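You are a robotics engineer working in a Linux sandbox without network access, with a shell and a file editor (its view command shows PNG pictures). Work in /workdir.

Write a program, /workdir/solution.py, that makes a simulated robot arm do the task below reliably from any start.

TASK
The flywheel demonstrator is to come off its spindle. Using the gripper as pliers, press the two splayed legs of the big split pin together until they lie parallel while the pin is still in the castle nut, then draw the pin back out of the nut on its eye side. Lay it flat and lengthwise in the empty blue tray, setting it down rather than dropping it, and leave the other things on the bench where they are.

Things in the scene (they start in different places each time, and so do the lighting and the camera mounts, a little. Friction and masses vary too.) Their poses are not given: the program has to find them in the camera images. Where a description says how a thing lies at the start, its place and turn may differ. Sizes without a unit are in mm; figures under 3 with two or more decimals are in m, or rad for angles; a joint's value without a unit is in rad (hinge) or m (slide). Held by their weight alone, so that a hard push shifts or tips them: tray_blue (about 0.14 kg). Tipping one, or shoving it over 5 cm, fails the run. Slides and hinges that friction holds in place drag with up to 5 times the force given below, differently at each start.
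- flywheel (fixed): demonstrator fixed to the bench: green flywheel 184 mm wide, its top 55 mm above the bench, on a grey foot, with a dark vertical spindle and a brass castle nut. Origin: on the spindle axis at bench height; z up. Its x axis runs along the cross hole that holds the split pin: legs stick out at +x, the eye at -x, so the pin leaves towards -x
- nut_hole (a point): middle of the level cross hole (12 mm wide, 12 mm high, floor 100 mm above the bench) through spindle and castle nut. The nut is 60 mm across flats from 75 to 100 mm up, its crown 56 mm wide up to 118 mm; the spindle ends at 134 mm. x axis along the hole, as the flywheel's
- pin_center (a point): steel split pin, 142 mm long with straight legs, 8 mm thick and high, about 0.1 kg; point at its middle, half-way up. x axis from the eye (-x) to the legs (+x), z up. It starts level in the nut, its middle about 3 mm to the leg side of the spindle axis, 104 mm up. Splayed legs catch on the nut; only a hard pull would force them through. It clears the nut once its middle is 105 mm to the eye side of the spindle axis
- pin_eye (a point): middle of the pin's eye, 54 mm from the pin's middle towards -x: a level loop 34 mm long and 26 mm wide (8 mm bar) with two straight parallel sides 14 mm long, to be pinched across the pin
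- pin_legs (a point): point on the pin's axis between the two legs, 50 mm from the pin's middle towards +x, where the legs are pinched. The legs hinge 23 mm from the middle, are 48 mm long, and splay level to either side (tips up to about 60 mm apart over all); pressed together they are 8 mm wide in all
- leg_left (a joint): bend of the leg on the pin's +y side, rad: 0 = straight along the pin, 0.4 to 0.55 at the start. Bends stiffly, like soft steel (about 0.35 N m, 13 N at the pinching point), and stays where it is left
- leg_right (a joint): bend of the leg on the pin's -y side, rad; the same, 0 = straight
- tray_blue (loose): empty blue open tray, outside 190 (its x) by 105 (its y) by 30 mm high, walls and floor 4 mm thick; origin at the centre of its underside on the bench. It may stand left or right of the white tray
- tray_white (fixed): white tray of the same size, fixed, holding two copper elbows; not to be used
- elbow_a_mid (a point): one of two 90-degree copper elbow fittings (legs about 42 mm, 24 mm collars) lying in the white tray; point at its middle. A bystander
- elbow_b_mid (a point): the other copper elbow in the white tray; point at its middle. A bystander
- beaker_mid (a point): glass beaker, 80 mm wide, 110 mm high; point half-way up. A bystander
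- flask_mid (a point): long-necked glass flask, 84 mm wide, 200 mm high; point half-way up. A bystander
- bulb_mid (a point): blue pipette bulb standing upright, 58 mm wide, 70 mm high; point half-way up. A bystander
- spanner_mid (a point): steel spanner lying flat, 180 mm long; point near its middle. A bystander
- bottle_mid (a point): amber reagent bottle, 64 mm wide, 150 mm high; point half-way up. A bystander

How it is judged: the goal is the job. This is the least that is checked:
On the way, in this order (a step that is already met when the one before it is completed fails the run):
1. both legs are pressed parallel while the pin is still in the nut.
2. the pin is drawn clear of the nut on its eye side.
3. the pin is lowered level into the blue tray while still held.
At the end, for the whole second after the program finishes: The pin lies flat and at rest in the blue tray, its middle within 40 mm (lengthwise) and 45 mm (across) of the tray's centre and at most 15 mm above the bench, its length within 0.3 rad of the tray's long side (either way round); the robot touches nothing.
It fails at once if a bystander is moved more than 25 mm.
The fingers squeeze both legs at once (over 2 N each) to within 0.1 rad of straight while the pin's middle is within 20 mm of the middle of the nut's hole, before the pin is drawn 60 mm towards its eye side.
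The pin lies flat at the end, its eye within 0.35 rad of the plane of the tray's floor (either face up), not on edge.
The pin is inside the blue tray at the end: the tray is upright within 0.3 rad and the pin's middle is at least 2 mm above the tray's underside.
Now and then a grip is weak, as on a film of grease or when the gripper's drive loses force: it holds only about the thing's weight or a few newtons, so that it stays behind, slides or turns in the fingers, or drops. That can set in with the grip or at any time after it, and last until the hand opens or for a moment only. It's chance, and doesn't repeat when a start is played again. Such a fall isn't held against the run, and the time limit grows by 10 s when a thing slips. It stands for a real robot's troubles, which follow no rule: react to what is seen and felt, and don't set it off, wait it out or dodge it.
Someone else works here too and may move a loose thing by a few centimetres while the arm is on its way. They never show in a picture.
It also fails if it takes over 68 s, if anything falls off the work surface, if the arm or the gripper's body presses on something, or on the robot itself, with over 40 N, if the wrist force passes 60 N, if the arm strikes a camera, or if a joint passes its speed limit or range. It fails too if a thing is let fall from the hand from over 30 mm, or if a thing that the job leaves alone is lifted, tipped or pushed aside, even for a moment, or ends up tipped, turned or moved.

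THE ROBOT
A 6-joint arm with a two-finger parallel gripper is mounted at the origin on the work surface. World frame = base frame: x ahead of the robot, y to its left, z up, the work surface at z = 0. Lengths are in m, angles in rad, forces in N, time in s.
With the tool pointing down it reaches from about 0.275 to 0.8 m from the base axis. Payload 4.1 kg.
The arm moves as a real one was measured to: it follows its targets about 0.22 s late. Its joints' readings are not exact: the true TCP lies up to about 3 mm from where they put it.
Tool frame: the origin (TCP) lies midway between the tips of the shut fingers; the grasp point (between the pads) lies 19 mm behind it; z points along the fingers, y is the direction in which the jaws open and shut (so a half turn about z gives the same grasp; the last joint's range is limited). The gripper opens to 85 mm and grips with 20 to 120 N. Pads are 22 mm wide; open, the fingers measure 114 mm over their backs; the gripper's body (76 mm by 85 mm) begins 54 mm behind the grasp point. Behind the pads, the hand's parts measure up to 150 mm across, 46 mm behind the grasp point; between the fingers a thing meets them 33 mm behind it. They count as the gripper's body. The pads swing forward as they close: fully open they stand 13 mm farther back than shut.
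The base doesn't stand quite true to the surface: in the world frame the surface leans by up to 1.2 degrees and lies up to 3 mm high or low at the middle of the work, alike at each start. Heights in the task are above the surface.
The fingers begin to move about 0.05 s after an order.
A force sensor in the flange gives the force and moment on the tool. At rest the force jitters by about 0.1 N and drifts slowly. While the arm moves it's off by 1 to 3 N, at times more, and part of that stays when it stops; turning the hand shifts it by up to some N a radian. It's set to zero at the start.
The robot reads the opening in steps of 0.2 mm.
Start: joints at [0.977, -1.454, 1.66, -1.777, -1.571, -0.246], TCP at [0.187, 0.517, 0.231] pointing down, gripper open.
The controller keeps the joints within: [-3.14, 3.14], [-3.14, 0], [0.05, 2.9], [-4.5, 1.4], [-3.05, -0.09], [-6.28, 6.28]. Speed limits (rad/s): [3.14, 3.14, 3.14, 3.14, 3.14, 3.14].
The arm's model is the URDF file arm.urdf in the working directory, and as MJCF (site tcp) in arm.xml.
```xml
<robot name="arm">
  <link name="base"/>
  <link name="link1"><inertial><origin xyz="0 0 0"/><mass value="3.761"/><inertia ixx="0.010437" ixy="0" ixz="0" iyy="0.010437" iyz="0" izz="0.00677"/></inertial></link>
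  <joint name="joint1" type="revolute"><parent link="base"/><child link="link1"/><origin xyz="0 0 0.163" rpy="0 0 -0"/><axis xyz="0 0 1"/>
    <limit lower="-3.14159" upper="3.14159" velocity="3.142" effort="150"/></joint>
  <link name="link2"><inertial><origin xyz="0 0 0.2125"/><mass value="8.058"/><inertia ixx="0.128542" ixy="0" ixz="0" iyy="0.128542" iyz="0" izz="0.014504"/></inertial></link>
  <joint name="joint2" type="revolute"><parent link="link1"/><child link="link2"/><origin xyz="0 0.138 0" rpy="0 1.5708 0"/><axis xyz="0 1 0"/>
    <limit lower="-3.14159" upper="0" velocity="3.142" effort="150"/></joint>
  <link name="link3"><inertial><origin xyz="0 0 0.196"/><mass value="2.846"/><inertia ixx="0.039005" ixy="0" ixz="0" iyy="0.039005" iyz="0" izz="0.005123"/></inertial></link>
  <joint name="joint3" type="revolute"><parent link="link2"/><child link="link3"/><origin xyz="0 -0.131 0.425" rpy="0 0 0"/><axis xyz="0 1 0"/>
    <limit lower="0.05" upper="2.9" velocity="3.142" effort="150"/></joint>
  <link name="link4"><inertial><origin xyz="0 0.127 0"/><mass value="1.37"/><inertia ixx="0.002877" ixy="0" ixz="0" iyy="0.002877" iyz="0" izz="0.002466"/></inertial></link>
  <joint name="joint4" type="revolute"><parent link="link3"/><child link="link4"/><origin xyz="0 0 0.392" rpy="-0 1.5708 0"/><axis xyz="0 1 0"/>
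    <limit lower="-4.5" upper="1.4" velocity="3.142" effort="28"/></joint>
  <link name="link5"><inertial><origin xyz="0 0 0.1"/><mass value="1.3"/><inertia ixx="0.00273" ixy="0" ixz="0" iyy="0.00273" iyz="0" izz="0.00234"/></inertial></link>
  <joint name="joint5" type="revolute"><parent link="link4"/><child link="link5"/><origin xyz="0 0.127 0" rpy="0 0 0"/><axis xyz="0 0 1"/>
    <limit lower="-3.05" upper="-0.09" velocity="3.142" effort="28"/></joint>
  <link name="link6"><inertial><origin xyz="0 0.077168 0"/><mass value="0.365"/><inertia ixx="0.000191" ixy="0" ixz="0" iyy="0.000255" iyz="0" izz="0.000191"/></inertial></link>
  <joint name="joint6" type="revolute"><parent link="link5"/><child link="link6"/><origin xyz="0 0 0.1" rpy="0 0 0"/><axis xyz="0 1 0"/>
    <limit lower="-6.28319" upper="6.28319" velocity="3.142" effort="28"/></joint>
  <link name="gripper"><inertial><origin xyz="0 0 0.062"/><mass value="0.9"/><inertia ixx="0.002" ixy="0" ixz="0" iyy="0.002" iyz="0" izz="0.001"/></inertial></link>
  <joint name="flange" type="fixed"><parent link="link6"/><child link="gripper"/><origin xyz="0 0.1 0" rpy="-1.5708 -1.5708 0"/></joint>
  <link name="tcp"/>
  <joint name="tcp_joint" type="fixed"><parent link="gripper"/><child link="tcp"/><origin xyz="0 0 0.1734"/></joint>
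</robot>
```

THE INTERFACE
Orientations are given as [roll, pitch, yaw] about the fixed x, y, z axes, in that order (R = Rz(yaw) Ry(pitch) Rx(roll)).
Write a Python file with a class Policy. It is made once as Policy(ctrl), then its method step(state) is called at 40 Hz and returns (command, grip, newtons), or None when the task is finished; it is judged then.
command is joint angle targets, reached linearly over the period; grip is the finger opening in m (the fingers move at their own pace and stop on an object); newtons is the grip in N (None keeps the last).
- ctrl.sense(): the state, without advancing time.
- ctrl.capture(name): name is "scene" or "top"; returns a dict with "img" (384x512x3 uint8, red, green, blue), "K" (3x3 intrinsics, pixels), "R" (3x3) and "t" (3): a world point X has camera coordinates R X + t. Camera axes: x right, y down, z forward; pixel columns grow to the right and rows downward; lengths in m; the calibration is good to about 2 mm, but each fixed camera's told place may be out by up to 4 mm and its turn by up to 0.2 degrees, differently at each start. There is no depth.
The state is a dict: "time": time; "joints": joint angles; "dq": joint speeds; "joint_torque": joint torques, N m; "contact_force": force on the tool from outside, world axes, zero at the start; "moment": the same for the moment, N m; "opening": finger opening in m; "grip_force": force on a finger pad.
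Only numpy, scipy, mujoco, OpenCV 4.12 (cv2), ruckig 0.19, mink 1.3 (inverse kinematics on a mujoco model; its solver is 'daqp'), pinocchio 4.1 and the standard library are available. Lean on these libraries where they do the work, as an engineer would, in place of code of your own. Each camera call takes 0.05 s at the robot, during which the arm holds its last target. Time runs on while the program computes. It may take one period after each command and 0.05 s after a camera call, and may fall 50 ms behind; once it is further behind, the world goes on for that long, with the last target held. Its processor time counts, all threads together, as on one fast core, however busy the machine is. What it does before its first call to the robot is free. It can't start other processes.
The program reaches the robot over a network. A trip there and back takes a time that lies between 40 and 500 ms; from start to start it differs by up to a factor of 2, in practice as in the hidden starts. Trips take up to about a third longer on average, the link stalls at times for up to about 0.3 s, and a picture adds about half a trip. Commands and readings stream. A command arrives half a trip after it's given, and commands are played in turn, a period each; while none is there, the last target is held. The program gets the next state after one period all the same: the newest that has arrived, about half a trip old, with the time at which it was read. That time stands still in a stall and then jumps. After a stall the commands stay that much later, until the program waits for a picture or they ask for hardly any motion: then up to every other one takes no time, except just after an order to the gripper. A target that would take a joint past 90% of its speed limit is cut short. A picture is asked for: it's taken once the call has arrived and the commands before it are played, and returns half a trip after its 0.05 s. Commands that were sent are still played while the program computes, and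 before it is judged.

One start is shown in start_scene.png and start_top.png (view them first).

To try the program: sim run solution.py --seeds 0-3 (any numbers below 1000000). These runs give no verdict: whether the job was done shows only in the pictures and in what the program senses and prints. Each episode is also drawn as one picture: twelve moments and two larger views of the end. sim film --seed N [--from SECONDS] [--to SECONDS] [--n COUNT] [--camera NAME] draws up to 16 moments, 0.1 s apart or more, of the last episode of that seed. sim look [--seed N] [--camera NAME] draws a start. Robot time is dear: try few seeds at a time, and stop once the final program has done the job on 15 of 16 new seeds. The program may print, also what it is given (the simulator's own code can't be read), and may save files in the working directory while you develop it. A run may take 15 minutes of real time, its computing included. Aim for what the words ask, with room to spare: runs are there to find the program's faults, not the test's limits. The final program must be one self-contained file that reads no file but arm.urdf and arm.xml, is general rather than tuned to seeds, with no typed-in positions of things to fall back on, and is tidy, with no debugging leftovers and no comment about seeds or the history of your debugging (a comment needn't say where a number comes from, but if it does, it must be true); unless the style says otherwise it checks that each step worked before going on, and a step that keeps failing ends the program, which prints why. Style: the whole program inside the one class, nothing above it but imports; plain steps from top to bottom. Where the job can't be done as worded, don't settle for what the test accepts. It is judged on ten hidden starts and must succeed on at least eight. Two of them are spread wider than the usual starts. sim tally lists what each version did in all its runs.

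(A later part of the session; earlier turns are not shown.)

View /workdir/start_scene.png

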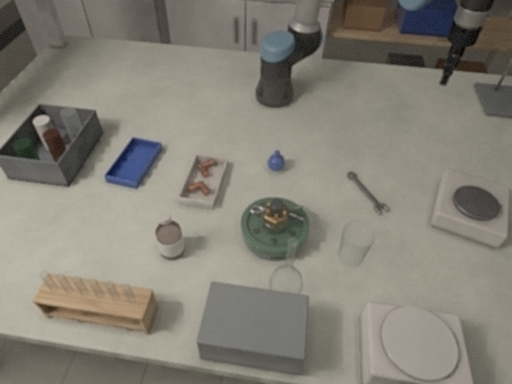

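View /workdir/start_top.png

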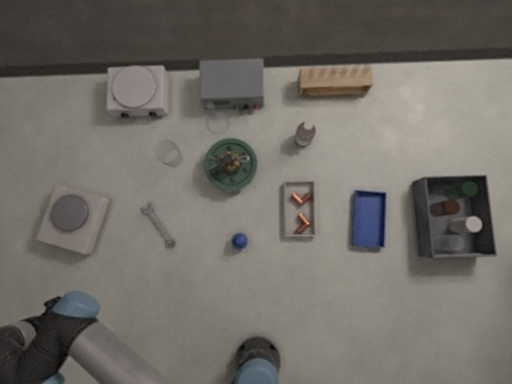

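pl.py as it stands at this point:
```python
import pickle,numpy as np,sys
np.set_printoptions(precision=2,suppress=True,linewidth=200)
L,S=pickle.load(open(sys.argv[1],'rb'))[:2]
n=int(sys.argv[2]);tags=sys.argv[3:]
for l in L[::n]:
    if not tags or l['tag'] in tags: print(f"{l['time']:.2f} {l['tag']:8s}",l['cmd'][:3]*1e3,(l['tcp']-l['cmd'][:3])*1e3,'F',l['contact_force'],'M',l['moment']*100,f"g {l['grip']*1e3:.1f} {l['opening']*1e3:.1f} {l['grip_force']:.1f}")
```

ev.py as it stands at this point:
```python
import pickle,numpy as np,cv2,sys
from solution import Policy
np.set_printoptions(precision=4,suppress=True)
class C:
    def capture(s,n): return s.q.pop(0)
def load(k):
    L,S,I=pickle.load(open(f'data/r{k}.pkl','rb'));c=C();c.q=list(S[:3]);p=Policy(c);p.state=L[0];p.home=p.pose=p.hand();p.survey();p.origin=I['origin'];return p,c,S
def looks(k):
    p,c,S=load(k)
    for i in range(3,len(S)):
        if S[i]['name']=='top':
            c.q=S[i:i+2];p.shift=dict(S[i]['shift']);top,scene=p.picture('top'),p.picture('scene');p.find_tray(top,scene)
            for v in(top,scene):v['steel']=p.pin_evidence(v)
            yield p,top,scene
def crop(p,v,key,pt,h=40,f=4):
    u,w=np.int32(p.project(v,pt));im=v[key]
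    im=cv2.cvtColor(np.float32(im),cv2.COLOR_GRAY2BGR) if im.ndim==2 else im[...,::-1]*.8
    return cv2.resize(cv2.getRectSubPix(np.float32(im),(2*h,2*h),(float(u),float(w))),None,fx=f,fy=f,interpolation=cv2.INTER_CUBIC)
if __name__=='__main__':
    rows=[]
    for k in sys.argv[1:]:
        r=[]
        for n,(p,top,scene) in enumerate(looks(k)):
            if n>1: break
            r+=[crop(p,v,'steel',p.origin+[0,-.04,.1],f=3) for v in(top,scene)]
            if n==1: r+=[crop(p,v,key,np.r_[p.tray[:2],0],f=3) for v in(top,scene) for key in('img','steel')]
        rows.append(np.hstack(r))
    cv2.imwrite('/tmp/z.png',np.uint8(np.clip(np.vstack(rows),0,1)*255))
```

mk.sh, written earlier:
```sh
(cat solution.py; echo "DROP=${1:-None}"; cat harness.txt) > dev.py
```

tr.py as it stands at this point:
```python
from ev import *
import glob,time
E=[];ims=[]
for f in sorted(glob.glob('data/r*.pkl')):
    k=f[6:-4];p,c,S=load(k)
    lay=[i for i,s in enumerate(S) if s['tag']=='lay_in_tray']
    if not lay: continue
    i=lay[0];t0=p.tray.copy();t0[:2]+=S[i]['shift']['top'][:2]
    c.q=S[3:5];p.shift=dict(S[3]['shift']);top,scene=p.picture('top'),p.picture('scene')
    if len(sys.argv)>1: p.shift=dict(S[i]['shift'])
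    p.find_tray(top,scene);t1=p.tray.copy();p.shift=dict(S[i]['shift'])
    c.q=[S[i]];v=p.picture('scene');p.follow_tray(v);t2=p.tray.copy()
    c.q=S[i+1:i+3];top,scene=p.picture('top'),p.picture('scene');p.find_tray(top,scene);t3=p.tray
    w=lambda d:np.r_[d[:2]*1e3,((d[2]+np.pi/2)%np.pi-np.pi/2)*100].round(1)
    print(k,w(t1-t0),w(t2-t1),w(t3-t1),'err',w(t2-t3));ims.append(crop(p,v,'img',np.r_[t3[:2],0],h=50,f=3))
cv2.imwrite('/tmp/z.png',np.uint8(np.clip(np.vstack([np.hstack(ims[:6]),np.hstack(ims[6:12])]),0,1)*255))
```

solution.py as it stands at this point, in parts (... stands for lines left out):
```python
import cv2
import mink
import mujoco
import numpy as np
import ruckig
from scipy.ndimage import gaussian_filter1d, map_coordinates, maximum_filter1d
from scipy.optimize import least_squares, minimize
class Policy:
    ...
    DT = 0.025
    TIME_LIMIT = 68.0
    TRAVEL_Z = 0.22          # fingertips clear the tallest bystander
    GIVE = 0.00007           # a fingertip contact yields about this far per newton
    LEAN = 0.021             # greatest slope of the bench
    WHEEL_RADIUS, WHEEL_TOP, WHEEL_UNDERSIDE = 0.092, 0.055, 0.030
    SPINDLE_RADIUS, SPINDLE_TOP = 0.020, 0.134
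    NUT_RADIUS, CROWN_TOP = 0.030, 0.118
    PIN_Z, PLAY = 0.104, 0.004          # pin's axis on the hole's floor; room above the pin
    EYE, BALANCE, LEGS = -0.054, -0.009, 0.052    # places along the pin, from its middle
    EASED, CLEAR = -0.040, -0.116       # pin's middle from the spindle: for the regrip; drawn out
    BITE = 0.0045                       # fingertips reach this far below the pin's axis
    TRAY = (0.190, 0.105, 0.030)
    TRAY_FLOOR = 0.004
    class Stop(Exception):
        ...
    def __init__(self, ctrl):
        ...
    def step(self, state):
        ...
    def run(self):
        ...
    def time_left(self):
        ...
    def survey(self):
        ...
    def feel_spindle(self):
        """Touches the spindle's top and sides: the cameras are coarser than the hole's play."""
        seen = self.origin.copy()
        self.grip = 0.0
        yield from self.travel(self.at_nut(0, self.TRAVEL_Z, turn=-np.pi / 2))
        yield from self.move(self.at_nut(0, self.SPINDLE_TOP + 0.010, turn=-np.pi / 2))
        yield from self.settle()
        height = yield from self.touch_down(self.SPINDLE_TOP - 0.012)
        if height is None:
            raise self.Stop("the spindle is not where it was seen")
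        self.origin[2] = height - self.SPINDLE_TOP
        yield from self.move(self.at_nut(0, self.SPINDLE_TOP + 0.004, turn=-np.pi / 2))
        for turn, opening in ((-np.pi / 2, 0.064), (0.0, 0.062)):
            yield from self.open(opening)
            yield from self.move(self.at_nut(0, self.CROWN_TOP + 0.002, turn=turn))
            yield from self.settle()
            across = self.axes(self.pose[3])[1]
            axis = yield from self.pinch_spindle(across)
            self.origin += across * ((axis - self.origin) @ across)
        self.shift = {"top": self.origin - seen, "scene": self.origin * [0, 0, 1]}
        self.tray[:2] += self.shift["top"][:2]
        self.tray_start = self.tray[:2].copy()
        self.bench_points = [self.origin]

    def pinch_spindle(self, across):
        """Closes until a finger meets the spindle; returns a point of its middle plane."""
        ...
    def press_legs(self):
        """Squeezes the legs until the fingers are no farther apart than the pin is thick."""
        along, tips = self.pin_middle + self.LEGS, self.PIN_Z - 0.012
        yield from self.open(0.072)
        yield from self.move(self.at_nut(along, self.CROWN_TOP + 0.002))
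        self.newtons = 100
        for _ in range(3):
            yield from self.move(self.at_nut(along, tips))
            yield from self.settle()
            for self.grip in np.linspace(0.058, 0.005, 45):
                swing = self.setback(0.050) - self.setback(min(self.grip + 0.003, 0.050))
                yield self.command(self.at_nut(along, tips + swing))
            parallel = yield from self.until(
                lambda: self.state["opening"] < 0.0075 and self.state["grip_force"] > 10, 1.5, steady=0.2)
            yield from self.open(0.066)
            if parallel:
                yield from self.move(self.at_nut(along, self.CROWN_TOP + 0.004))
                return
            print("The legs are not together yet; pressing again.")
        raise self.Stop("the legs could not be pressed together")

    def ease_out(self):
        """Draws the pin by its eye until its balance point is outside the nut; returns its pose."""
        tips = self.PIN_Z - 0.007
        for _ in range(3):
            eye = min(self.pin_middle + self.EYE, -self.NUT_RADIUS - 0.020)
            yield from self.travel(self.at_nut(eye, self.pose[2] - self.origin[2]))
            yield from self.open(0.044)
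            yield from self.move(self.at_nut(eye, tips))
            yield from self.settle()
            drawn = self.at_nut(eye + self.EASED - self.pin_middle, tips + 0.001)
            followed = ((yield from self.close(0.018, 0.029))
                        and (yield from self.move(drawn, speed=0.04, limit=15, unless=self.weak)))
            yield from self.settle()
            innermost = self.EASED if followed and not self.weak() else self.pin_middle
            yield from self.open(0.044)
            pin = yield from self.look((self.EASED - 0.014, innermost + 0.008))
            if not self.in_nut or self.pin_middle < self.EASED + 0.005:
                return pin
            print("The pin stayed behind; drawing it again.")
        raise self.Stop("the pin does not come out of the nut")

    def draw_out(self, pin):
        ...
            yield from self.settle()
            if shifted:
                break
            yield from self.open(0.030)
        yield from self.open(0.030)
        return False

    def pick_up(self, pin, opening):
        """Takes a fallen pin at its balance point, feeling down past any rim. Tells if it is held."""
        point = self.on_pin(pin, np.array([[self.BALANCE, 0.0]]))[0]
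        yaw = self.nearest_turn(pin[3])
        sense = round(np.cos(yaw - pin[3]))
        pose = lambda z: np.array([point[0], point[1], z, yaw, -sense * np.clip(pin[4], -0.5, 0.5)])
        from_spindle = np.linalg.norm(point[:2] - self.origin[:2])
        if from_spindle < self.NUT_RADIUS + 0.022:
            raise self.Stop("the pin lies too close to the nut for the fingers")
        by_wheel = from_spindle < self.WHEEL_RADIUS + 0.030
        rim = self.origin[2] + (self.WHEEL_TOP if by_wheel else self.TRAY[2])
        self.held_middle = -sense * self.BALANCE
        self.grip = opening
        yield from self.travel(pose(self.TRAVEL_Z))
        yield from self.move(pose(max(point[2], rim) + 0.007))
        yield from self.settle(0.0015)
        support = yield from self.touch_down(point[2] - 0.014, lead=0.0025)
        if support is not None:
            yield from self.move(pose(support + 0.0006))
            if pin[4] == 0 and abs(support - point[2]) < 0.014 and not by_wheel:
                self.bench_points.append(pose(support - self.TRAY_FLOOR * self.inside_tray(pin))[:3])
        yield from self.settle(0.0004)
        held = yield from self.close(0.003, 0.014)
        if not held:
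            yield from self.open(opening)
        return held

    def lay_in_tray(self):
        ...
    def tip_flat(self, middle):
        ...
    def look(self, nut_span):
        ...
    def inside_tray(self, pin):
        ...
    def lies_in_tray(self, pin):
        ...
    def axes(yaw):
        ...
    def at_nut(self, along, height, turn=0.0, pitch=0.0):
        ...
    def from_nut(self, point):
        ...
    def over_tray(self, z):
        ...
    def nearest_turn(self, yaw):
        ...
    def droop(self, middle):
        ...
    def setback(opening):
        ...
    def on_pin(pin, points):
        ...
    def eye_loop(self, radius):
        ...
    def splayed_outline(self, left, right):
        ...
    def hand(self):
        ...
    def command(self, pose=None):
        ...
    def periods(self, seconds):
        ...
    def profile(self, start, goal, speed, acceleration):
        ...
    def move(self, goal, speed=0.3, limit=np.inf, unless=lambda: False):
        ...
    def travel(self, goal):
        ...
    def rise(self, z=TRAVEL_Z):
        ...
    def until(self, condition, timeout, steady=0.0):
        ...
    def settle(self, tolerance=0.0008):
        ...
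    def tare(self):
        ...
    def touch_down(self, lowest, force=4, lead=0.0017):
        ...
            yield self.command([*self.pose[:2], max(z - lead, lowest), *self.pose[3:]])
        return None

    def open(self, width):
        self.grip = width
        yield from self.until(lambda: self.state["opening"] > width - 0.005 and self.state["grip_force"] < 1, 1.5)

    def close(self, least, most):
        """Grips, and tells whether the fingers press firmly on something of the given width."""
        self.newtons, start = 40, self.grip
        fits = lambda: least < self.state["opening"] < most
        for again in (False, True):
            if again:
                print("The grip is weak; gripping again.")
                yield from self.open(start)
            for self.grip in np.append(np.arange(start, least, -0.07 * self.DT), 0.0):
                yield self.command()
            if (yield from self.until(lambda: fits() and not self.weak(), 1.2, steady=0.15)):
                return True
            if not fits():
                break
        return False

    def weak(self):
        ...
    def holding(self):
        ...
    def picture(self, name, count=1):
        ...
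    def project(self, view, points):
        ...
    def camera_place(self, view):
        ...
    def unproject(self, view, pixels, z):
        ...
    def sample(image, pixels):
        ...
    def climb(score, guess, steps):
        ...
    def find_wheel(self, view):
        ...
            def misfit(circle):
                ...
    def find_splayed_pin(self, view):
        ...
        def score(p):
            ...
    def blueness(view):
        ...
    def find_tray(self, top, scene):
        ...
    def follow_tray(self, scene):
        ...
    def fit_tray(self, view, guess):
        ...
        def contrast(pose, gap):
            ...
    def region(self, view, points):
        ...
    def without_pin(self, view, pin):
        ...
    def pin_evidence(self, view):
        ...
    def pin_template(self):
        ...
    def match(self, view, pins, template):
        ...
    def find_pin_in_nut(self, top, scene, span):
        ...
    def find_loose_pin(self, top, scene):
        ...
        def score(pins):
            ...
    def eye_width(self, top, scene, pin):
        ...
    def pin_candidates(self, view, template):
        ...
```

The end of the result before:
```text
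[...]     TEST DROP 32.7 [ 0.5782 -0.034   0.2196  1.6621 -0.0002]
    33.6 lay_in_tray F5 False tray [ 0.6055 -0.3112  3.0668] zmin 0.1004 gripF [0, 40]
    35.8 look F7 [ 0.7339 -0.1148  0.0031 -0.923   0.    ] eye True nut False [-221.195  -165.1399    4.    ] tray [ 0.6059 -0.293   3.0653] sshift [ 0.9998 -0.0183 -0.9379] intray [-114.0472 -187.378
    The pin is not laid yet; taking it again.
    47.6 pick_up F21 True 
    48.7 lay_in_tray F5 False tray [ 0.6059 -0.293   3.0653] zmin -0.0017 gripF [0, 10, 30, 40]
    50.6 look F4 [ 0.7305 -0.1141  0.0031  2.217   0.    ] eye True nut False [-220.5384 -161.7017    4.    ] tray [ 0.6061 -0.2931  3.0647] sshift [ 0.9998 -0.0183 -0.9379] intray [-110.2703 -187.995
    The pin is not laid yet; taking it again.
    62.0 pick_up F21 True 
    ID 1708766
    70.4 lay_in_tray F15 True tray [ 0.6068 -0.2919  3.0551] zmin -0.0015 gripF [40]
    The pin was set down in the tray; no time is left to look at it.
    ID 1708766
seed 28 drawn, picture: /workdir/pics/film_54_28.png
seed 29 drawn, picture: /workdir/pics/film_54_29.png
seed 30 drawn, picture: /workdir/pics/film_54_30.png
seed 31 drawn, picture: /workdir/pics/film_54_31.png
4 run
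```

```bash
cd /workdir; for k in 1744462 1708766; do python3 - <<E
import pickle,numpy as np
np.set_printoptions(precision=1,suppress=True)
L,S,I=pickle.load(open('data/r$k.pkl','rb'))
i=[n for n in range(1,len(L)) if L[n-1]['tag']=='pick_up' and L[n]['tag']!='pick_up'][0]
for l in L[i-70:i+42:2]: print(f"{l['time']:.2f} {l['tag']:8s} {l['cmd'][2]*1e3:.1f} {l['tcp'][2]*1e3:.1f}",l['contact_force'],f"g {l['grip']*1e3:.1f} {l['opening']*1e3:.1f} {l['grip_force']:.1f}")
E
done
```

```text
56.70 pick_up  -2.3 0.2 [ 1.4 -5.2 -0. ] g 24.0 23.9 0.0
56.75 pick_up  -2.6 -0.1 [ 1.  -5.2 -0.3] g 24.0 23.9 0.0
56.80 pick_up  -2.9 -0.4 [ 1.4 -5.  -0.2] g 24.0 23.9 0.0
56.85 pick_up  -3.2 -0.7 [ 1.1 -5.2  0. ] g 24.0 23.9 0.0
56.90 pick_up  -3.5 -1.0 [ 1.7 -4.8  0.4] g 24.0 23.9 0.0
56.96 pick_up  -3.9 -1.4 [ 1.4 -4.6  0.5] g 24.0 23.9 0.0
57.00 pick_up  -4.1 -1.6 [ 1.  -5.1  0.3] g 24.0 23.9 0.0
57.05 pick_up  -4.4 -1.9 [ 1.4 -5.4  0.2] g 24.0 23.9 0.0
57.10 pick_up  -4.7 -2.2 [ 1.2 -5.3  0.1] g 24.0 23.9 0.0
57.16 pick_up  -5.1 -2.6 [ 1.4 -5.1  0.4] g 24.0 23.9 0.0
57.20 pick_up  -2.0 -2.7 [-1.2 -4.3  5.8] g 24.0 23.9 2.8
57.25 pick_up  -1.8 -2.8 [-4.1 -3.7 10.7] g 24.0 23.9 5.1
57.30 pick_up  -1.7 -2.9 [-5.9 -3.5 14.2] g 24.0 24.1 7.1
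57.35 pick_up  -1.7 -2.9 [-8.9 -3.2 18.6] g 24.0 24.1 9.1
57.40 pick_up  -1.7 -3.0 [-11.   -2.6  22.9] g 24.0 24.1 11.1
57.45 pick_up  -1.7 -3.0 [-11.5  -2.4  22.9] g 24.0 24.1 11.4
57.51 pick_up  -1.7 -2.8 [-6.  -3.7 11.1] g 24.0 24.1 5.5
57.55 pick_up  -1.7 -2.7 [-2.3 -4.8  4.5] g 24.0 24.1 2.2
57.60 pick_up  -1.7 -2.6 [ 1.1 -5.1  0.2] g 24.0 23.9 0.0
57.65 pick_up  -1.7 -2.4 [ 1.3 -5.5  0.2] g 24.0 23.9 0.0
57.70 pick_up  -1.7 -2.2 [ 1.6 -5.1 -0.1] g 24.0 23.9 0.0
57.76 pick_up  -1.7 -2.0 [ 1.6 -5.  -0.2] g 24.0 23.9 0.0
57.80 pick_up  -1.7 -1.9 [ 1.4 -5.3 -0.3] g 20.5 23.9 0.0
57.85 pick_up  -1.7 -1.9 [ 1.4 -5.  -0.2] g 17.0 23.9 0.0
57.90 pick_up  -1.7 -1.8 [ 1.4 -5.1 -0.5] g 13.5 23.9 0.0
57.95 pick_up  -1.7 -1.8 [ 1.5 -5.4 -0.4] g 10.0 23.9 0.0
58.01 pick_up  -1.7 -1.8 [ 1.3 -5.4 -0. ] g 6.5 23.4 0.0
58.05 pick_up  -1.7 -1.7 [ 1.5 -5.3 -0.2] g 0.0 21.0 0.0
58.10 pick_up  -1.7 -1.7 [ 1.4 -5.4 -0.2] g 0.0 17.5 0.0
58.15 pick_up  -1.7 -1.7 [ 1.1 -5.5 -0.3] g 0.0 14.0 0.0
58.21 pick_up  -1.7 -1.7 [ 1.3 -5.8 -0.1] g 0.0 9.7 0.2
58.25 pick_up  -1.7 -1.7 [ 1.2 -5.1  1.4] g 0.0 7.3 19.9
58.30 pick_up  -1.7 -1.6 [ 1.2 -5.3  1. ] g 0.0 6.4 40.9
58.35 pick_up  -1.7 -1.6 [ 1.1 -5.2  0.8] g 0.0 6.4 40.9
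58.41 pick_up  -1.7 -1.6 [ 1.4 -5.3  0.8] g 0.0 6.4 40.9
58.46 lay_in_tray -1.7 -1.6 [ 1.4 -5.1  1. ] g 0.0 6.4 40.9
58.50 lay_in_tray -0.9 -1.7 [ 1.4 -5.4  0.1] g 0.0 7.4 14.2
58.56 lay_in_tray 2.2 -1.7 [ 1.5 -5.2  0.6] g 0.0 7.4 14.2
58.60 lay_in_tray 8.8 -1.6 [ 1.5 -5.2  0.3] g 0.0 7.4 14.2
58.65 lay_in_tray 19.0 -1.7 [ 1.6 -5.1  0.5] g 0.0 7.4 14.2
58.70 lay_in_tray 32.3 -1.7 [ 1.5 -5.   0.4] g 0.0 7.4 14.2
58.75 lay_in_tray 47.0 -1.6 [ 1.7 -5.1 -0.4] g 0.0 7.4 14.1
58.80 lay_in_tray 62.0 -1.4 [ 1.5 -4.9 -1.8] g 0.0 7.4 14.0
58.85 lay_in_tray 77.0 -0.5 [ 1.5 -5.6 -2.7] g 0.0 7.4 13.4
58.91 lay_in_tray 92.0 2.7 [ 1.8 -5.6 -2.8] g 0.0 7.4 10.2
58.96 lay_in_tray 107.0 7.7 [ 2.  -5.  -1.3] g 0.0 4.5 0.0
59.01 lay_in_tray 122.0 15.2 [ 2.  -6.3 -1.6] g 0.0 0.2 0.0
59.06 lay_in_tray 137.0 24.8 [ 2.1 -6.4 -1.6] g 0.0 0.0 0.0
59.10 lay_in_tray 152.0 34.2 [ 1.7 -5.2 -2. ] g 0.0 0.0 0.0
59.15 lay_in_tray 167.0 46.6 [ 0.8 -5.8 -0.7] g 0.0 0.0 0.0
59.20 lay_in_tray 181.9 59.9 [ 0.3 -4.7 -1.2] g 0.0 0.0 0.0
59.25 lay_in_tray 195.8 73.8 [ 1.  -4.6 -1.5] g 0.0 0.0 0.0
59.31 lay_in_tray 207.0 90.5 [ 2.  -5.4 -1.5] g 0.0 0.0 0.0
59.35 lay_in_tray 214.6 102.6 [ 3.5 -4.6  0.3] g 0.0 0.0 0.0
59.40 lay_in_tray 218.6 117.3 [ 0.8 -5.6 -0.3] g 0.0 0.0 0.0
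59.45 lay_in_tray 219.9 132.1 [ 2.7 -4.8  0.2] g 0.0 0.0 0.0
45.90 pick_up  -0.9 1.6 [-2.7  1.   0.4] g 24.0 23.9 0.0
45.95 pick_up  -1.3 1.2 [-2.6  0.9  0.2] g 24.0 23.9 0.0
46.00 pick_up  -1.6 0.9 [-2.2  0.9  0.1] g 24.0 23.9 0.0
46.04 pick_up  -1.9 0.6 [-2.9  0.8 -0.3] g 24.0 23.9 0.0
46.10 pick_up  -2.3 0.2 [-3.1  0.6 -0.1] g 24.0 23.9 0.0
46.15 pick_up  -2.6 -0.1 [-2.8  0.3 -0.1] g 24.0 23.9 0.0
46.19 pick_up  -2.9 -0.4 [-2.8  0.5 -0.1] g 24.0 23.9 0.0
46.24 pick_up  -3.2 -0.7 [-2.3  0.5  0.1] g 24.0 23.9 0.0
46.30 pick_up  -3.6 -1.1 [-2.6  0.5  0.4] g 24.0 23.9 0.0
46.35 pick_up  -4.0 -1.5 [-2.4  0.1  0.3] g 24.0 23.9 0.0
46.40 pick_up  -4.3 -1.8 [-2.7  0.6  0.3] g 24.0 23.9 0.0
46.45 pick_up  -4.6 -2.1 [-2.6  0.5  0.5] g 24.0 23.9 0.0
46.50 pick_up  -5.0 -2.5 [-2.   0.8  0.2] g 24.0 23.9 0.0
46.55 pick_up  -2.1 -2.7 [-4.8  1.3  4.8] g 24.0 23.9 2.4
46.60 pick_up  -1.9 -2.8 [-7.1  2.3  8.7] g 24.0 23.9 4.3
46.65 pick_up  -1.8 -2.9 [-9.6  2.7 12. ] g 24.0 23.9 6.0
46.70 pick_up  -1.8 -2.9 [-11.6   3.2  15.4] g 24.0 23.9 7.7
46.75 pick_up  -1.8 -2.9 [-12.6   3.1  16.2] g 24.0 23.9 8.2
46.79 pick_up  -1.8 -2.8 [-9.4  2.4 10.3] g 24.0 23.9 5.1
46.85 pick_up  -1.8 -2.7 [-5.7  1.6  3.7] g 24.0 23.9 1.9
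46.90 pick_up  -1.8 -2.5 [-3.   0.6  0.5] g 24.0 23.9 0.1
46.95 pick_up  -1.8 -2.4 [-2.3  0.4  0.2] g 24.0 23.9 0.0
47.00 pick_up  -1.8 -2.2 [-2.7  0.6  0.1] g 24.0 23.9 0.0
47.05 pick_up  -1.8 -2.1 [-2.6  0.2  0.2] g 22.2 23.9 0.0
47.10 pick_up  -1.8 -2.0 [-2.8  0.4  0.2] g 18.7 23.9 0.0
47.15 pick_up  -1.8 -1.9 [-3.1  0.   0.1] g 15.2 23.9 0.0
47.20 pick_up  -1.8 -1.8 [-2.7  0.4  0.2] g 11.7 23.9 0.0
47.25 pick_up  -1.8 -1.8 [-3.   0.3 -0.2] g 8.2 22.6 0.0
47.30 pick_up  -1.8 -1.8 [-2.7  0.6  0.1] g 4.7 19.1 0.0
47.35 pick_up  -1.8 -1.8 [-2.5  0.2 -0. ] g 0.0 15.7 0.0
47.40 pick_up  -1.8 -1.8 [-2.9  0.1  0.4] g 0.0 12.2 0.0
47.45 pick_up  -1.8 -1.8 [-2.9 -0.1  0.3] g 0.0 8.7 0.0
47.50 pick_up  -1.8 -1.6 [-2.5  0.4  0.2] g 0.0 6.4 40.8
47.55 pick_up  -1.8 -1.6 [-2.8  0.7  1. ] g 0.0 6.4 41.0
47.60 pick_up  -1.8 -1.6 [-2.7  0.3  0.9] g 0.0 6.4 41.0
47.65 lay_in_tray -1.7 -1.6 [-2.8  0.7  1.1] g 0.0 6.4 41.0
47.70 lay_in_tray -0.9 -1.6 [-2.5  0.3 -0.3] g 0.0 6.8 34.3
47.75 lay_in_tray 2.1 -1.7 [-2.9  0.5 -0.1] g 0.0 7.8 4.5
47.80 lay_in_tray 8.7 -1.7 [-2.5  0.7  0.1] g 0.0 7.8 4.3
47.85 lay_in_tray 19.0 -1.7 [-2.6  0.3  0.2] g 0.0 7.8 4.3
47.90 lay_in_tray 32.2 -1.7 [-2.7  0.5 -0.3] g 0.0 7.9 4.2
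47.95 lay_in_tray 47.0 -1.5 [-2.5  0.4 -0.3] g 0.0 7.9 4.0
48.00 lay_in_tray 62.0 -0.5 [-2.5  0.2 -0.8] g 0.0 7.9 3.8
48.04 lay_in_tray 77.0 1.5 [-2.2  0.5 -1.6] g 0.0 7.9 3.3
48.10 lay_in_tray 92.0 6.6 [-3.4 -0.1 -1.8] g 0.0 7.4 0.0
48.15 lay_in_tray 107.0 13.6 [-2.7  0.4 -1.8] g 0.0 0.7 0.0
48.19 lay_in_tray 122.0 21.3 [-2.7  1.6 -0.6] g 0.0 0.0 0.0
48.25 lay_in_tray 137.0 34.1 [-2.1  1.1 -0.5] g 0.0 0.0 0.0
48.30 lay_in_tray 152.0 46.5 [-3.4 -0.5  0. ] g 0.0 0.0 0.0
48.35 lay_in_tray 167.0 59.9 [-4.4 -0.   0.6] g 0.0 0.0 0.0
48.39 lay_in_tray 181.9 71.4 [-4.5  2.1 -0.7] g 0.0 0.0 0.0
48.45 lay_in_tray 195.7 88.1 [-4.   0.3 -0.8] g 0.0 0.0 0.0
48.50 lay_in_tray 207.0 102.6 [-4.3 -0.2 -1. ] g 0.0 0.0 0.0
48.55 lay_in_tray 214.6 117.3 [-1.5  0.8  0.6] g 0.0 0.0 0.0
48.60 lay_in_tray 218.6 132.1 [-3.  -0.7  1.4] g 0.0 0.0 0.0
48.64 lay_in_tray 219.9 144.5 [-2.1  1.2  0.3] g 0.0 0.0 0.0
```

```bash
cd /workdir; python3 - <<'E'
s=open('solution.py').read()
def rep(a,b):
    global s
    assert s.count(a)==1,(a,s.count(a)); s=s.replace(a,b)
def block(a,b,new):
    global s
    i=s.index(a);j=s.index(b,i);s=s[:i]+new+s[j:]
block("    def close(","    def weak",'''    def take(self, least, most, first):
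        """Grips something of the given width and makes a short first move with it.

        If the grip feels weak, it goes back and grips anew. Tells whether the hold is firm.
        """
        self.newtons, opening, grasp = 40, self.grip, self.pose
        fits = lambda: least < self.state["opening"] < most
        for _ in range(3):
            for self.grip in np.append(np.arange(opening, least, -0.07 * self.DT), 0.0):
                yield self.command()
            if (yield from self.until(lambda: fits() and not self.weak(), 1.2, steady=0.15)):
                if (yield from self.move(first, speed=0.015, unless=self.weak)):
                    return True
            elif not fits():
                break
            print("The grip is weak; gripping again.")
            yield from self.move(grasp)
            yield from self.settle()
            yield from self.open(opening)
        return False

''')
rep('''            drawn = self.at_nut(eye + self.EASED - self.pin_middle, tips + 0.001)
            followed = ((yield from self.close(0.018, 0.029))
''','''            travel = self.EASED - self.pin_middle
            first, drawn = (self.at_nut(eye + way, tips + 0.001) for way in (max(travel, -0.005), travel))
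            followed = ((yield from self.take(0.018, 0.029, first))
''')
block("        for _ in range(3):\n            yield from self.settle()\n            if not (yield from self.close(0.003, 0.010))","    def pick_up",'''        yield from self.settle()
        if (yield from self.take(0.003, 0.010, self.at_nut(along, level))):
            if (yield from self.move(out, speed=0.05, limit=15, unless=can_regrip)):
                yield from self.settle(0.005)
                return self.holding()
            print("The grip weakened or the pin caught; giving it back to the nut.")
            yield from self.move(grasp, speed=0.05)
            yield from self.settle()
        yield from self.open(0.030)
        return False

''')
rep("held = yield from self.close(0.003, 0.014)","held = yield from self.take(0.003, 0.014, pose(self.pose[2] + 0.005))")
rep("lead=0.0025","lead=0.0022")
rep("travel = self.EASED","stroke = self.EASED");rep("(max(travel, -0.005), travel)","(max(stroke, -0.005), stroke)")
open('solution.py','w').write(s)
E
grep -n "close(" solution.py
# harness: after a test drop, pretend the eye was not seen, so that the sweep runs
sh mk.sh "[0.9,1.1]"; cat >> dev.py <<'E'
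Base3=Policy
class Policy(Base3):
    def step(s,st):
        if s.tag=='pick_up': s.eye_flat=False
        return Base3.step(s,st)
E
sim run dev.py --seeds 32-34 | cut -c1-200
```

```text
seed 32: stopped at 68.00 s: out of time (68.0 s, 1.47 s of it while the program computed)
  peaks (forces smoothed over 0.04 s; joint_speed as a share of its limit): {'wrist_N': 32.57, 'joint_speed': 0.62}
  printed:
    15.4 feel_spindle F18 None origin [ 0.6343  0.1129 -0.0006] yaw 1.410 shift [-0.5441 -5.1568 -0.6191] start 0.0039
    20.1 press_legs F12 None 
    The grip is weak; gripping again.
    28.5 look F5 [0.6274 0.0704 0.1023 1.4102 0.08  ] eye False nut True [-43.    -0.   102.96] tray [ 0.461  -0.1864  0.0961] sshift [ 4.9357 -0.7995 -0.6191] intray [190.2771 239.6927] ID 1719693
    36.2 draw_out F4 True  gripF [10, 40]
    TEST DROP 37.3167 [ 0.6144 -0.0109  0.2154  1.408   0.    ]
    38.3 lay_in_tray F3 False tray [ 0.461  -0.1864  0.0961] zmin 0.1008 gripF [0, 40]
    40.4 look F5 [ 0.5715 -0.037   0.0034  1.1514  0.    ] eye True nut False [-158.0096   38.0037    4.    ] tray [ 0.4607 -0.1866  0.0963] sshift [ 4.9357 -0.7995 -0.6191] intray [124.6511 138.213 ]
    The pin is not laid yet; taking it again.
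    54.9 pick_up F35 True 
    65.0 lay_in_tray F20 True tray [ 0.4586 -0.1874  0.0988] zmin -0.0014 gripF [40]
    ID 1719693
seed 33: ran (64.64 s, 1.58 s of it while the program computed)
  peaks (forces smoothed over 0.04 s; joint_speed as a share of its limit): {'wrist_N': 20.02, 'joint_speed': 0.62}; upsets: ['tray_blue was moved 18 mm at 50.8 s']
  printed:
    13.5 feel_spindle F15 None origin [ 0.6134  0.1071 -0.0008] yaw 1.327 shift [-2.2778 -0.3013 -0.8456] start 0.0031
    17.8 press_legs F16 None 
    24.5 look F3 [0.6026 0.0634 0.102  1.3269 0.08  ] eye False nut True [-45.    0.  102.8] tray [ 0.4652 -0.3717  3.0945] sshift [-0.9704  0.2415 -0.8456] intray [-116.733  -441.0418] ID 1699321
    31.0 draw_out F4 True  gripF [10, 40]
    TEST DROP 32.1 [ 0.5834 -0.0173  0.2175  1.3158 -0.0001]
    33.1 lay_in_tray F4 False tray [ 0.4652 -0.3717  3.0945] zmin 0.1005 gripF [0, 40]
    35.5 look F4 [ 0.6728 -0.0403  0.0032  3.0096  0.    ] eye True nut False [-128.6768  -93.2265    4.    ] tray [ 0.4651 -0.3717  3.0958] sshift [-0.9704  0.2415 -0.8456] intray [-192.359 -340.508]
    The pin is not laid yet; taking it again.
    48.1 pick_up F21 True 
    57.7 lay_in_tray F15 True tray [ 0.4828 -0.3689  3.1016] zmin -0.0020 gripF [40]
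    61.9 tip_flat F4 None 
    The pin was set down in the tray; no time is left to look at it.
    ID 1699321
seed 34: stopped at 68.00 s: out of time (68.0 s, 2.67 s of it while the program computed)
  peaks (forces smoothed over 0.04 s; joint_speed as a share of its limit): {'wrist_N': 22.55, 'joint_speed': 0.77}
  printed:
    13.7 feel_spindle F25 None origin [ 0.4399  0.1641 -0.001 ] yaw 1.695 shift [-0.3146  1.4367 -0.9874] start 0.0015
    18.1 press_legs F13 None 
    24.7 look F4 [0.4454 0.1195 0.1018 1.6949 0.08  ] eye False nut True [-45.    0.  102.8] tray [ 0.6776 -0.1613  3.0562] sshift [ 0.      0.     -0.9874] intray [ 255.3127 -259.9463] ID 1717790
    31.2 draw_out F3 True  gripF [10, 40]
    TEST DROP 32.125 [0.4563 0.0399 0.2065 1.6949 0.0004]
    33.4 lay_in_tray F4 False tray [ 0.6776 -0.1613  3.0562] zmin 0.1004 gripF [0, 40]
    35.3 look F7 [ 0.4572 -0.0045  0.003   1.476   0.    ] eye True nut False [-169.4724    3.7014    4.    ] tray [ 0.6777 -0.1613  3.0551] sshift [ 0.      0.     -0.9874] intray [ 233.2392 -137.146
    The pin is not laid yet; taking it again.
    42.5 pick_up F12 False 
    45.2 look F4 [ 0.457  -0.0051  0.003   1.4806  0.    ] eye True nut False [-170.093     3.9595    4.    ] tray [ 0.6776 -0.1612  3.0558] sshift [ 0.      0.     -0.9874] intray [ 233.1999 -136.525
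    The pin is not laid yet; taking it again.
    54.3 pick_up F5 False 
    57.1 look F4 [ 0.457  -0.0043  0.003   1.4785  0.    ] eye True nut False [-169.2891    3.8488    4.    ] tray [ 0.6777 -0.1613  3.0548] sshift [ 0.      0.     -0.9874] intray [ 233.5268 -137.265
    The pin is not laid yet; taking it again.
    66.2 pick_up F5 False 
    ID 1717790
seed 32 drawn, picture: /workdir/pics/film_57_32.png
seed 33 drawn, picture: /workdir/pics/film_57_33.png
seed 34 drawn, picture: /workdir/pics/film_57_34.png
3 run
```

```bash
cd /workdir; python3 pl.py data/r1717790.pkl 6 pick_up | sed -n 14,50p | cut -c1-150; python3 - <<'E'
from ev import *
rows=[]
for n,(p,top,scene) in enumerate(looks('1717790')):
    if n in(1,2): rows.append(np.hstack([crop(p,v,key,np.r_[.457,0,0],f=5) for v in(top,scene) for key in('img','steel')]))
cv2.imwrite('/tmp/z.png',np.uint8(np.clip(np.vstack(rows),0,1)*255))
E
```

View /tmp/z.png

```text
38.53 pick_up  [456.3  -13.45 186.  ] [ 1.48  7.77 34.13] F [ 0.52 -0.83  0.68] M [-8.42  0.36 -1.25] g 24.0 23.9 0.0
38.68 pick_up  [456.3  -13.45 141.25] [ 0.62  2.05 74.81] F [ 0.09 -0.01  1.04] M [-1.99  0.81 -0.77] g 24.0 23.9 0.0
38.83 pick_up  [456.3  -13.45  96.25] [ 0.88  0.32 98.57] F [0.   0.08 1.04] M [ 0.72  0.36 -0.42] g 24.0 23.9 0.0
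38.98 pick_up  [456.3  -13.45  54.04] [  1.39  -0.29 105.99] F [ 0.53 -0.67  1.47] M [ 0.18 -0.21 -0.03] g 24.0 23.9 0.0
39.12 pick_up  [456.3  -13.45  36.52] [ 1.81 -0.56 80.78] F [-0.79  1.22  0.27] M [ 0.31  0.29 -0.23] g 24.0 23.9 0.0
39.28 pick_up  [456.3  -13.45  36.01] [ 1.52 -0.51 37.51] F [-0.3   0.35 -0.35] M [ 0.93 -1.09  1.09] g 24.0 23.9 0.0
39.43 pick_up  [456.3  -13.45  36.01] [ 0.52 -0.2  12.23] F [ 0.56 -0.08 -0.13] M [ 0.5  -0.54 -0.14] g 24.0 23.9 0.0
39.58 pick_up  [456.3  -13.45  36.01] [ 0.18 -0.08  3.46] F [ 0.77  0.23 -0.07] M [ 0.3  -1.68  1.09] g 24.0 23.9 0.1
39.69 pick_up  [456.3  -13.45  36.01] [ 0.19 -0.08  1.44] F [ 0.71 -0.48  1.46] M [ -4.81 -12.25  -0.36] g 24.0 23.9 0.6
39.88 pick_up  [456.3  -13.45  34.19] [ 0.16 -0.07  2.2 ] F [ 0.63 -0.25  2.43] M [ -3.71 -10.84  -0.63] g 24.0 23.9 0.6
40.03 pick_up  [456.3  -13.45  34.01] [ 0.16 -0.07  2.2 ] F [ 0.48 -0.53  2.18] M [ -3.94 -11.05  -0.71] g 24.0 23.9 0.6
40.18 pick_up  [456.3  -13.45  33.22] [ 0.31 -0.12  2.2 ] F [ 1.28 -0.64  5.15] M [-10.31 -23.01  -0.35] g 24.0 23.9 2.0
40.33 pick_up  [456.3  -13.45  36.26] [ 0.73 -0.3  -1.29] F [ 2.51 -1.01  9.78] M [-21.04 -39.71  -1.36] g 24.0 23.9 3.8
40.48 pick_up  [456.3  -13.45  36.26] [ 0.67 -0.28 -1.09] F [ 1.52 -0.38  6.37] M [-12.72 -24.    -0.87] g 24.0 23.9 2.4
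40.63 pick_up  [456.3  -13.45  36.26] [ 0.16 -0.06 -0.45] F [0.67 0.3  0.42] M [-1.13 -8.11 -1.36] g 24.0 23.9 0.3
40.78 pick_up  [456.3  -13.45  36.26] [ 0.03 -0.02 -0.15] F [ 0.64 -0.35 -0.31] M [-1.09 -3.7   0.71] g 17.0 23.9 0.0
40.93 pick_up  [456.3  -13.45  36.26] [ 0.01 -0.   -0.05] F [ 0.48 -0.18 -0.44] M [ 0.32 -1.59 -0.41] g 6.5 21.0 0.0
41.08 pick_up  [456.3  -13.45  36.26] [-0.01  0.   -0.02] F [ 0.51 -0.08 -0.05] M [ 0.42 -1.51 -0.2 ] g 0.0 10.4 0.0
41.23 pick_up  [456.3  -13.45  36.26] [ 0.01  0.   -0.  ] F [ 0.61 -0.08 -0.17] M [ 1.56 -1.23  0.04] g 0.0 0.0 0.0
41.38 pick_up  [456.3  -13.45  36.26] [ 0.  0. -0.] F [ 0.24  0.09 -0.22] M [ 0.7  -1.54 -0.73] g 0.0 0.0 0.0
41.53 pick_up  [456.3  -13.45  36.26] [ 0. -0. -0.] F [ 0.7  -0.01 -0.11] M [ 0.85 -0.51  0.12] g 0.0 0.0 0.0
41.68 pick_up  [456.3  -13.45  36.26] [-0.  0.  0.] F [ 0.29 -0.1  -0.06] M [ 1.24 -0.2  -0.25] g 0.0 0.0 0.0
41.83 pick_up  [456.3  -13.45  36.26] [-0.  0. -0.] F [ 0.38 -0.3  -0.25] M [ 0.86 -0.53  0.02] g 0.0 0.0 0.0
41.98 pick_up  [456.3  -13.45  36.26] [-0.  0. -0.] F [ 0.41 -0.15 -0.08] M [ 0.65 -0.48 -0.29] g 0.0 0.0 0.0
42.13 pick_up  [456.3  -13.45  36.26] [ 0.  0. -0.] F [ 0.55 -0.54 -0.19] M [ 0.67 -0.89 -0.71] g 0.0 0.0 0.0
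42.28 pick_up  [456.3  -13.45  36.26] [0. 0. 0.] F [ 0.5  -0.48 -0.15] M [ 0.73 -0.77  0.5 ] g 24.0 0.0 0.0
42.43 pick_up  [456.3  -13.45  36.26] [ 0.   -0.01  0.  ] F [ 0.64 -0.23 -0.19] M [ 0.76  0.19 -0.82] g 24.0 5.9 0.0
46.37 pick_up  [189.14 516.15 231.27] [-1.7   0.89  0.04] F [ 0.33  0.09 -0.18] M [-0.15 -0.3  -0.21] g 16.0 23.9 0.0
46.52 pick_up  [210.37 504.32 230.87] [-22.89  12.71   0.43] F [ 0.27 -0.21 -0.06] M [-0.41 -1.33 -0.6 ] g 16.0 17.2 0.0
46.67 pick_up  [257.16 473.47 229.95] [-67.55  42.43   1.32] F [-0.6   0.47 -0.11] M [ 6.19 11.2  -1.01] g 16.0 16.0 0.0
46.82 pick_up  [319.69 419.36 228.56] [-114.58   87.93    2.38] F [-1.72  0.3   0.09] M [ 9.65 16.8  -0.17] g 16.0 16.0 0.0
46.97 pick_up  [375.26 352.72 227.08] [-132.79  131.17    3.2 ] F [-0.86  1.21  0.71] M [15.93 14.45 -0.34] g 16.0 16.0 0.0
47.12 pick_up  [417.86 279.45 225.59] [-120.58  161.35    3.54] F [-1.95  2.56  0.92] M [12.45 -0.61 -1.07] g 16.0 16.0 0.0
47.27 pick_up  [446.86 201.95 224.1 ] [-93.27 179.62   3.67] F [ 1.04  0.9  -0.39] M [ 7.33 -6.98 -0.17] g 16.0 16.0 0.0
47.42 pick_up  [462.05 122.65 222.62] [-61.08 189.46   3.71] F [-0.87  2.19 -1.12] M [ 4.52 -9.34 -0.97] g 16.0 16.0 0.0
47.57 pick_up  [464.04  50.56 221.26] [-28.22 185.95   3.6 ] F [ 1.76 -0.75 -1.31] M [  1.74 -11.21   0.27] g 16.0 16.0 0.0
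47.71 pick_up  [459.47   4.98 220.38] [ -3.23 157.36   3.09] F [-1.82  1.33  0.04] M [ -1.9  -10.22  -1.82] g 16.0 16.0 0.0
```

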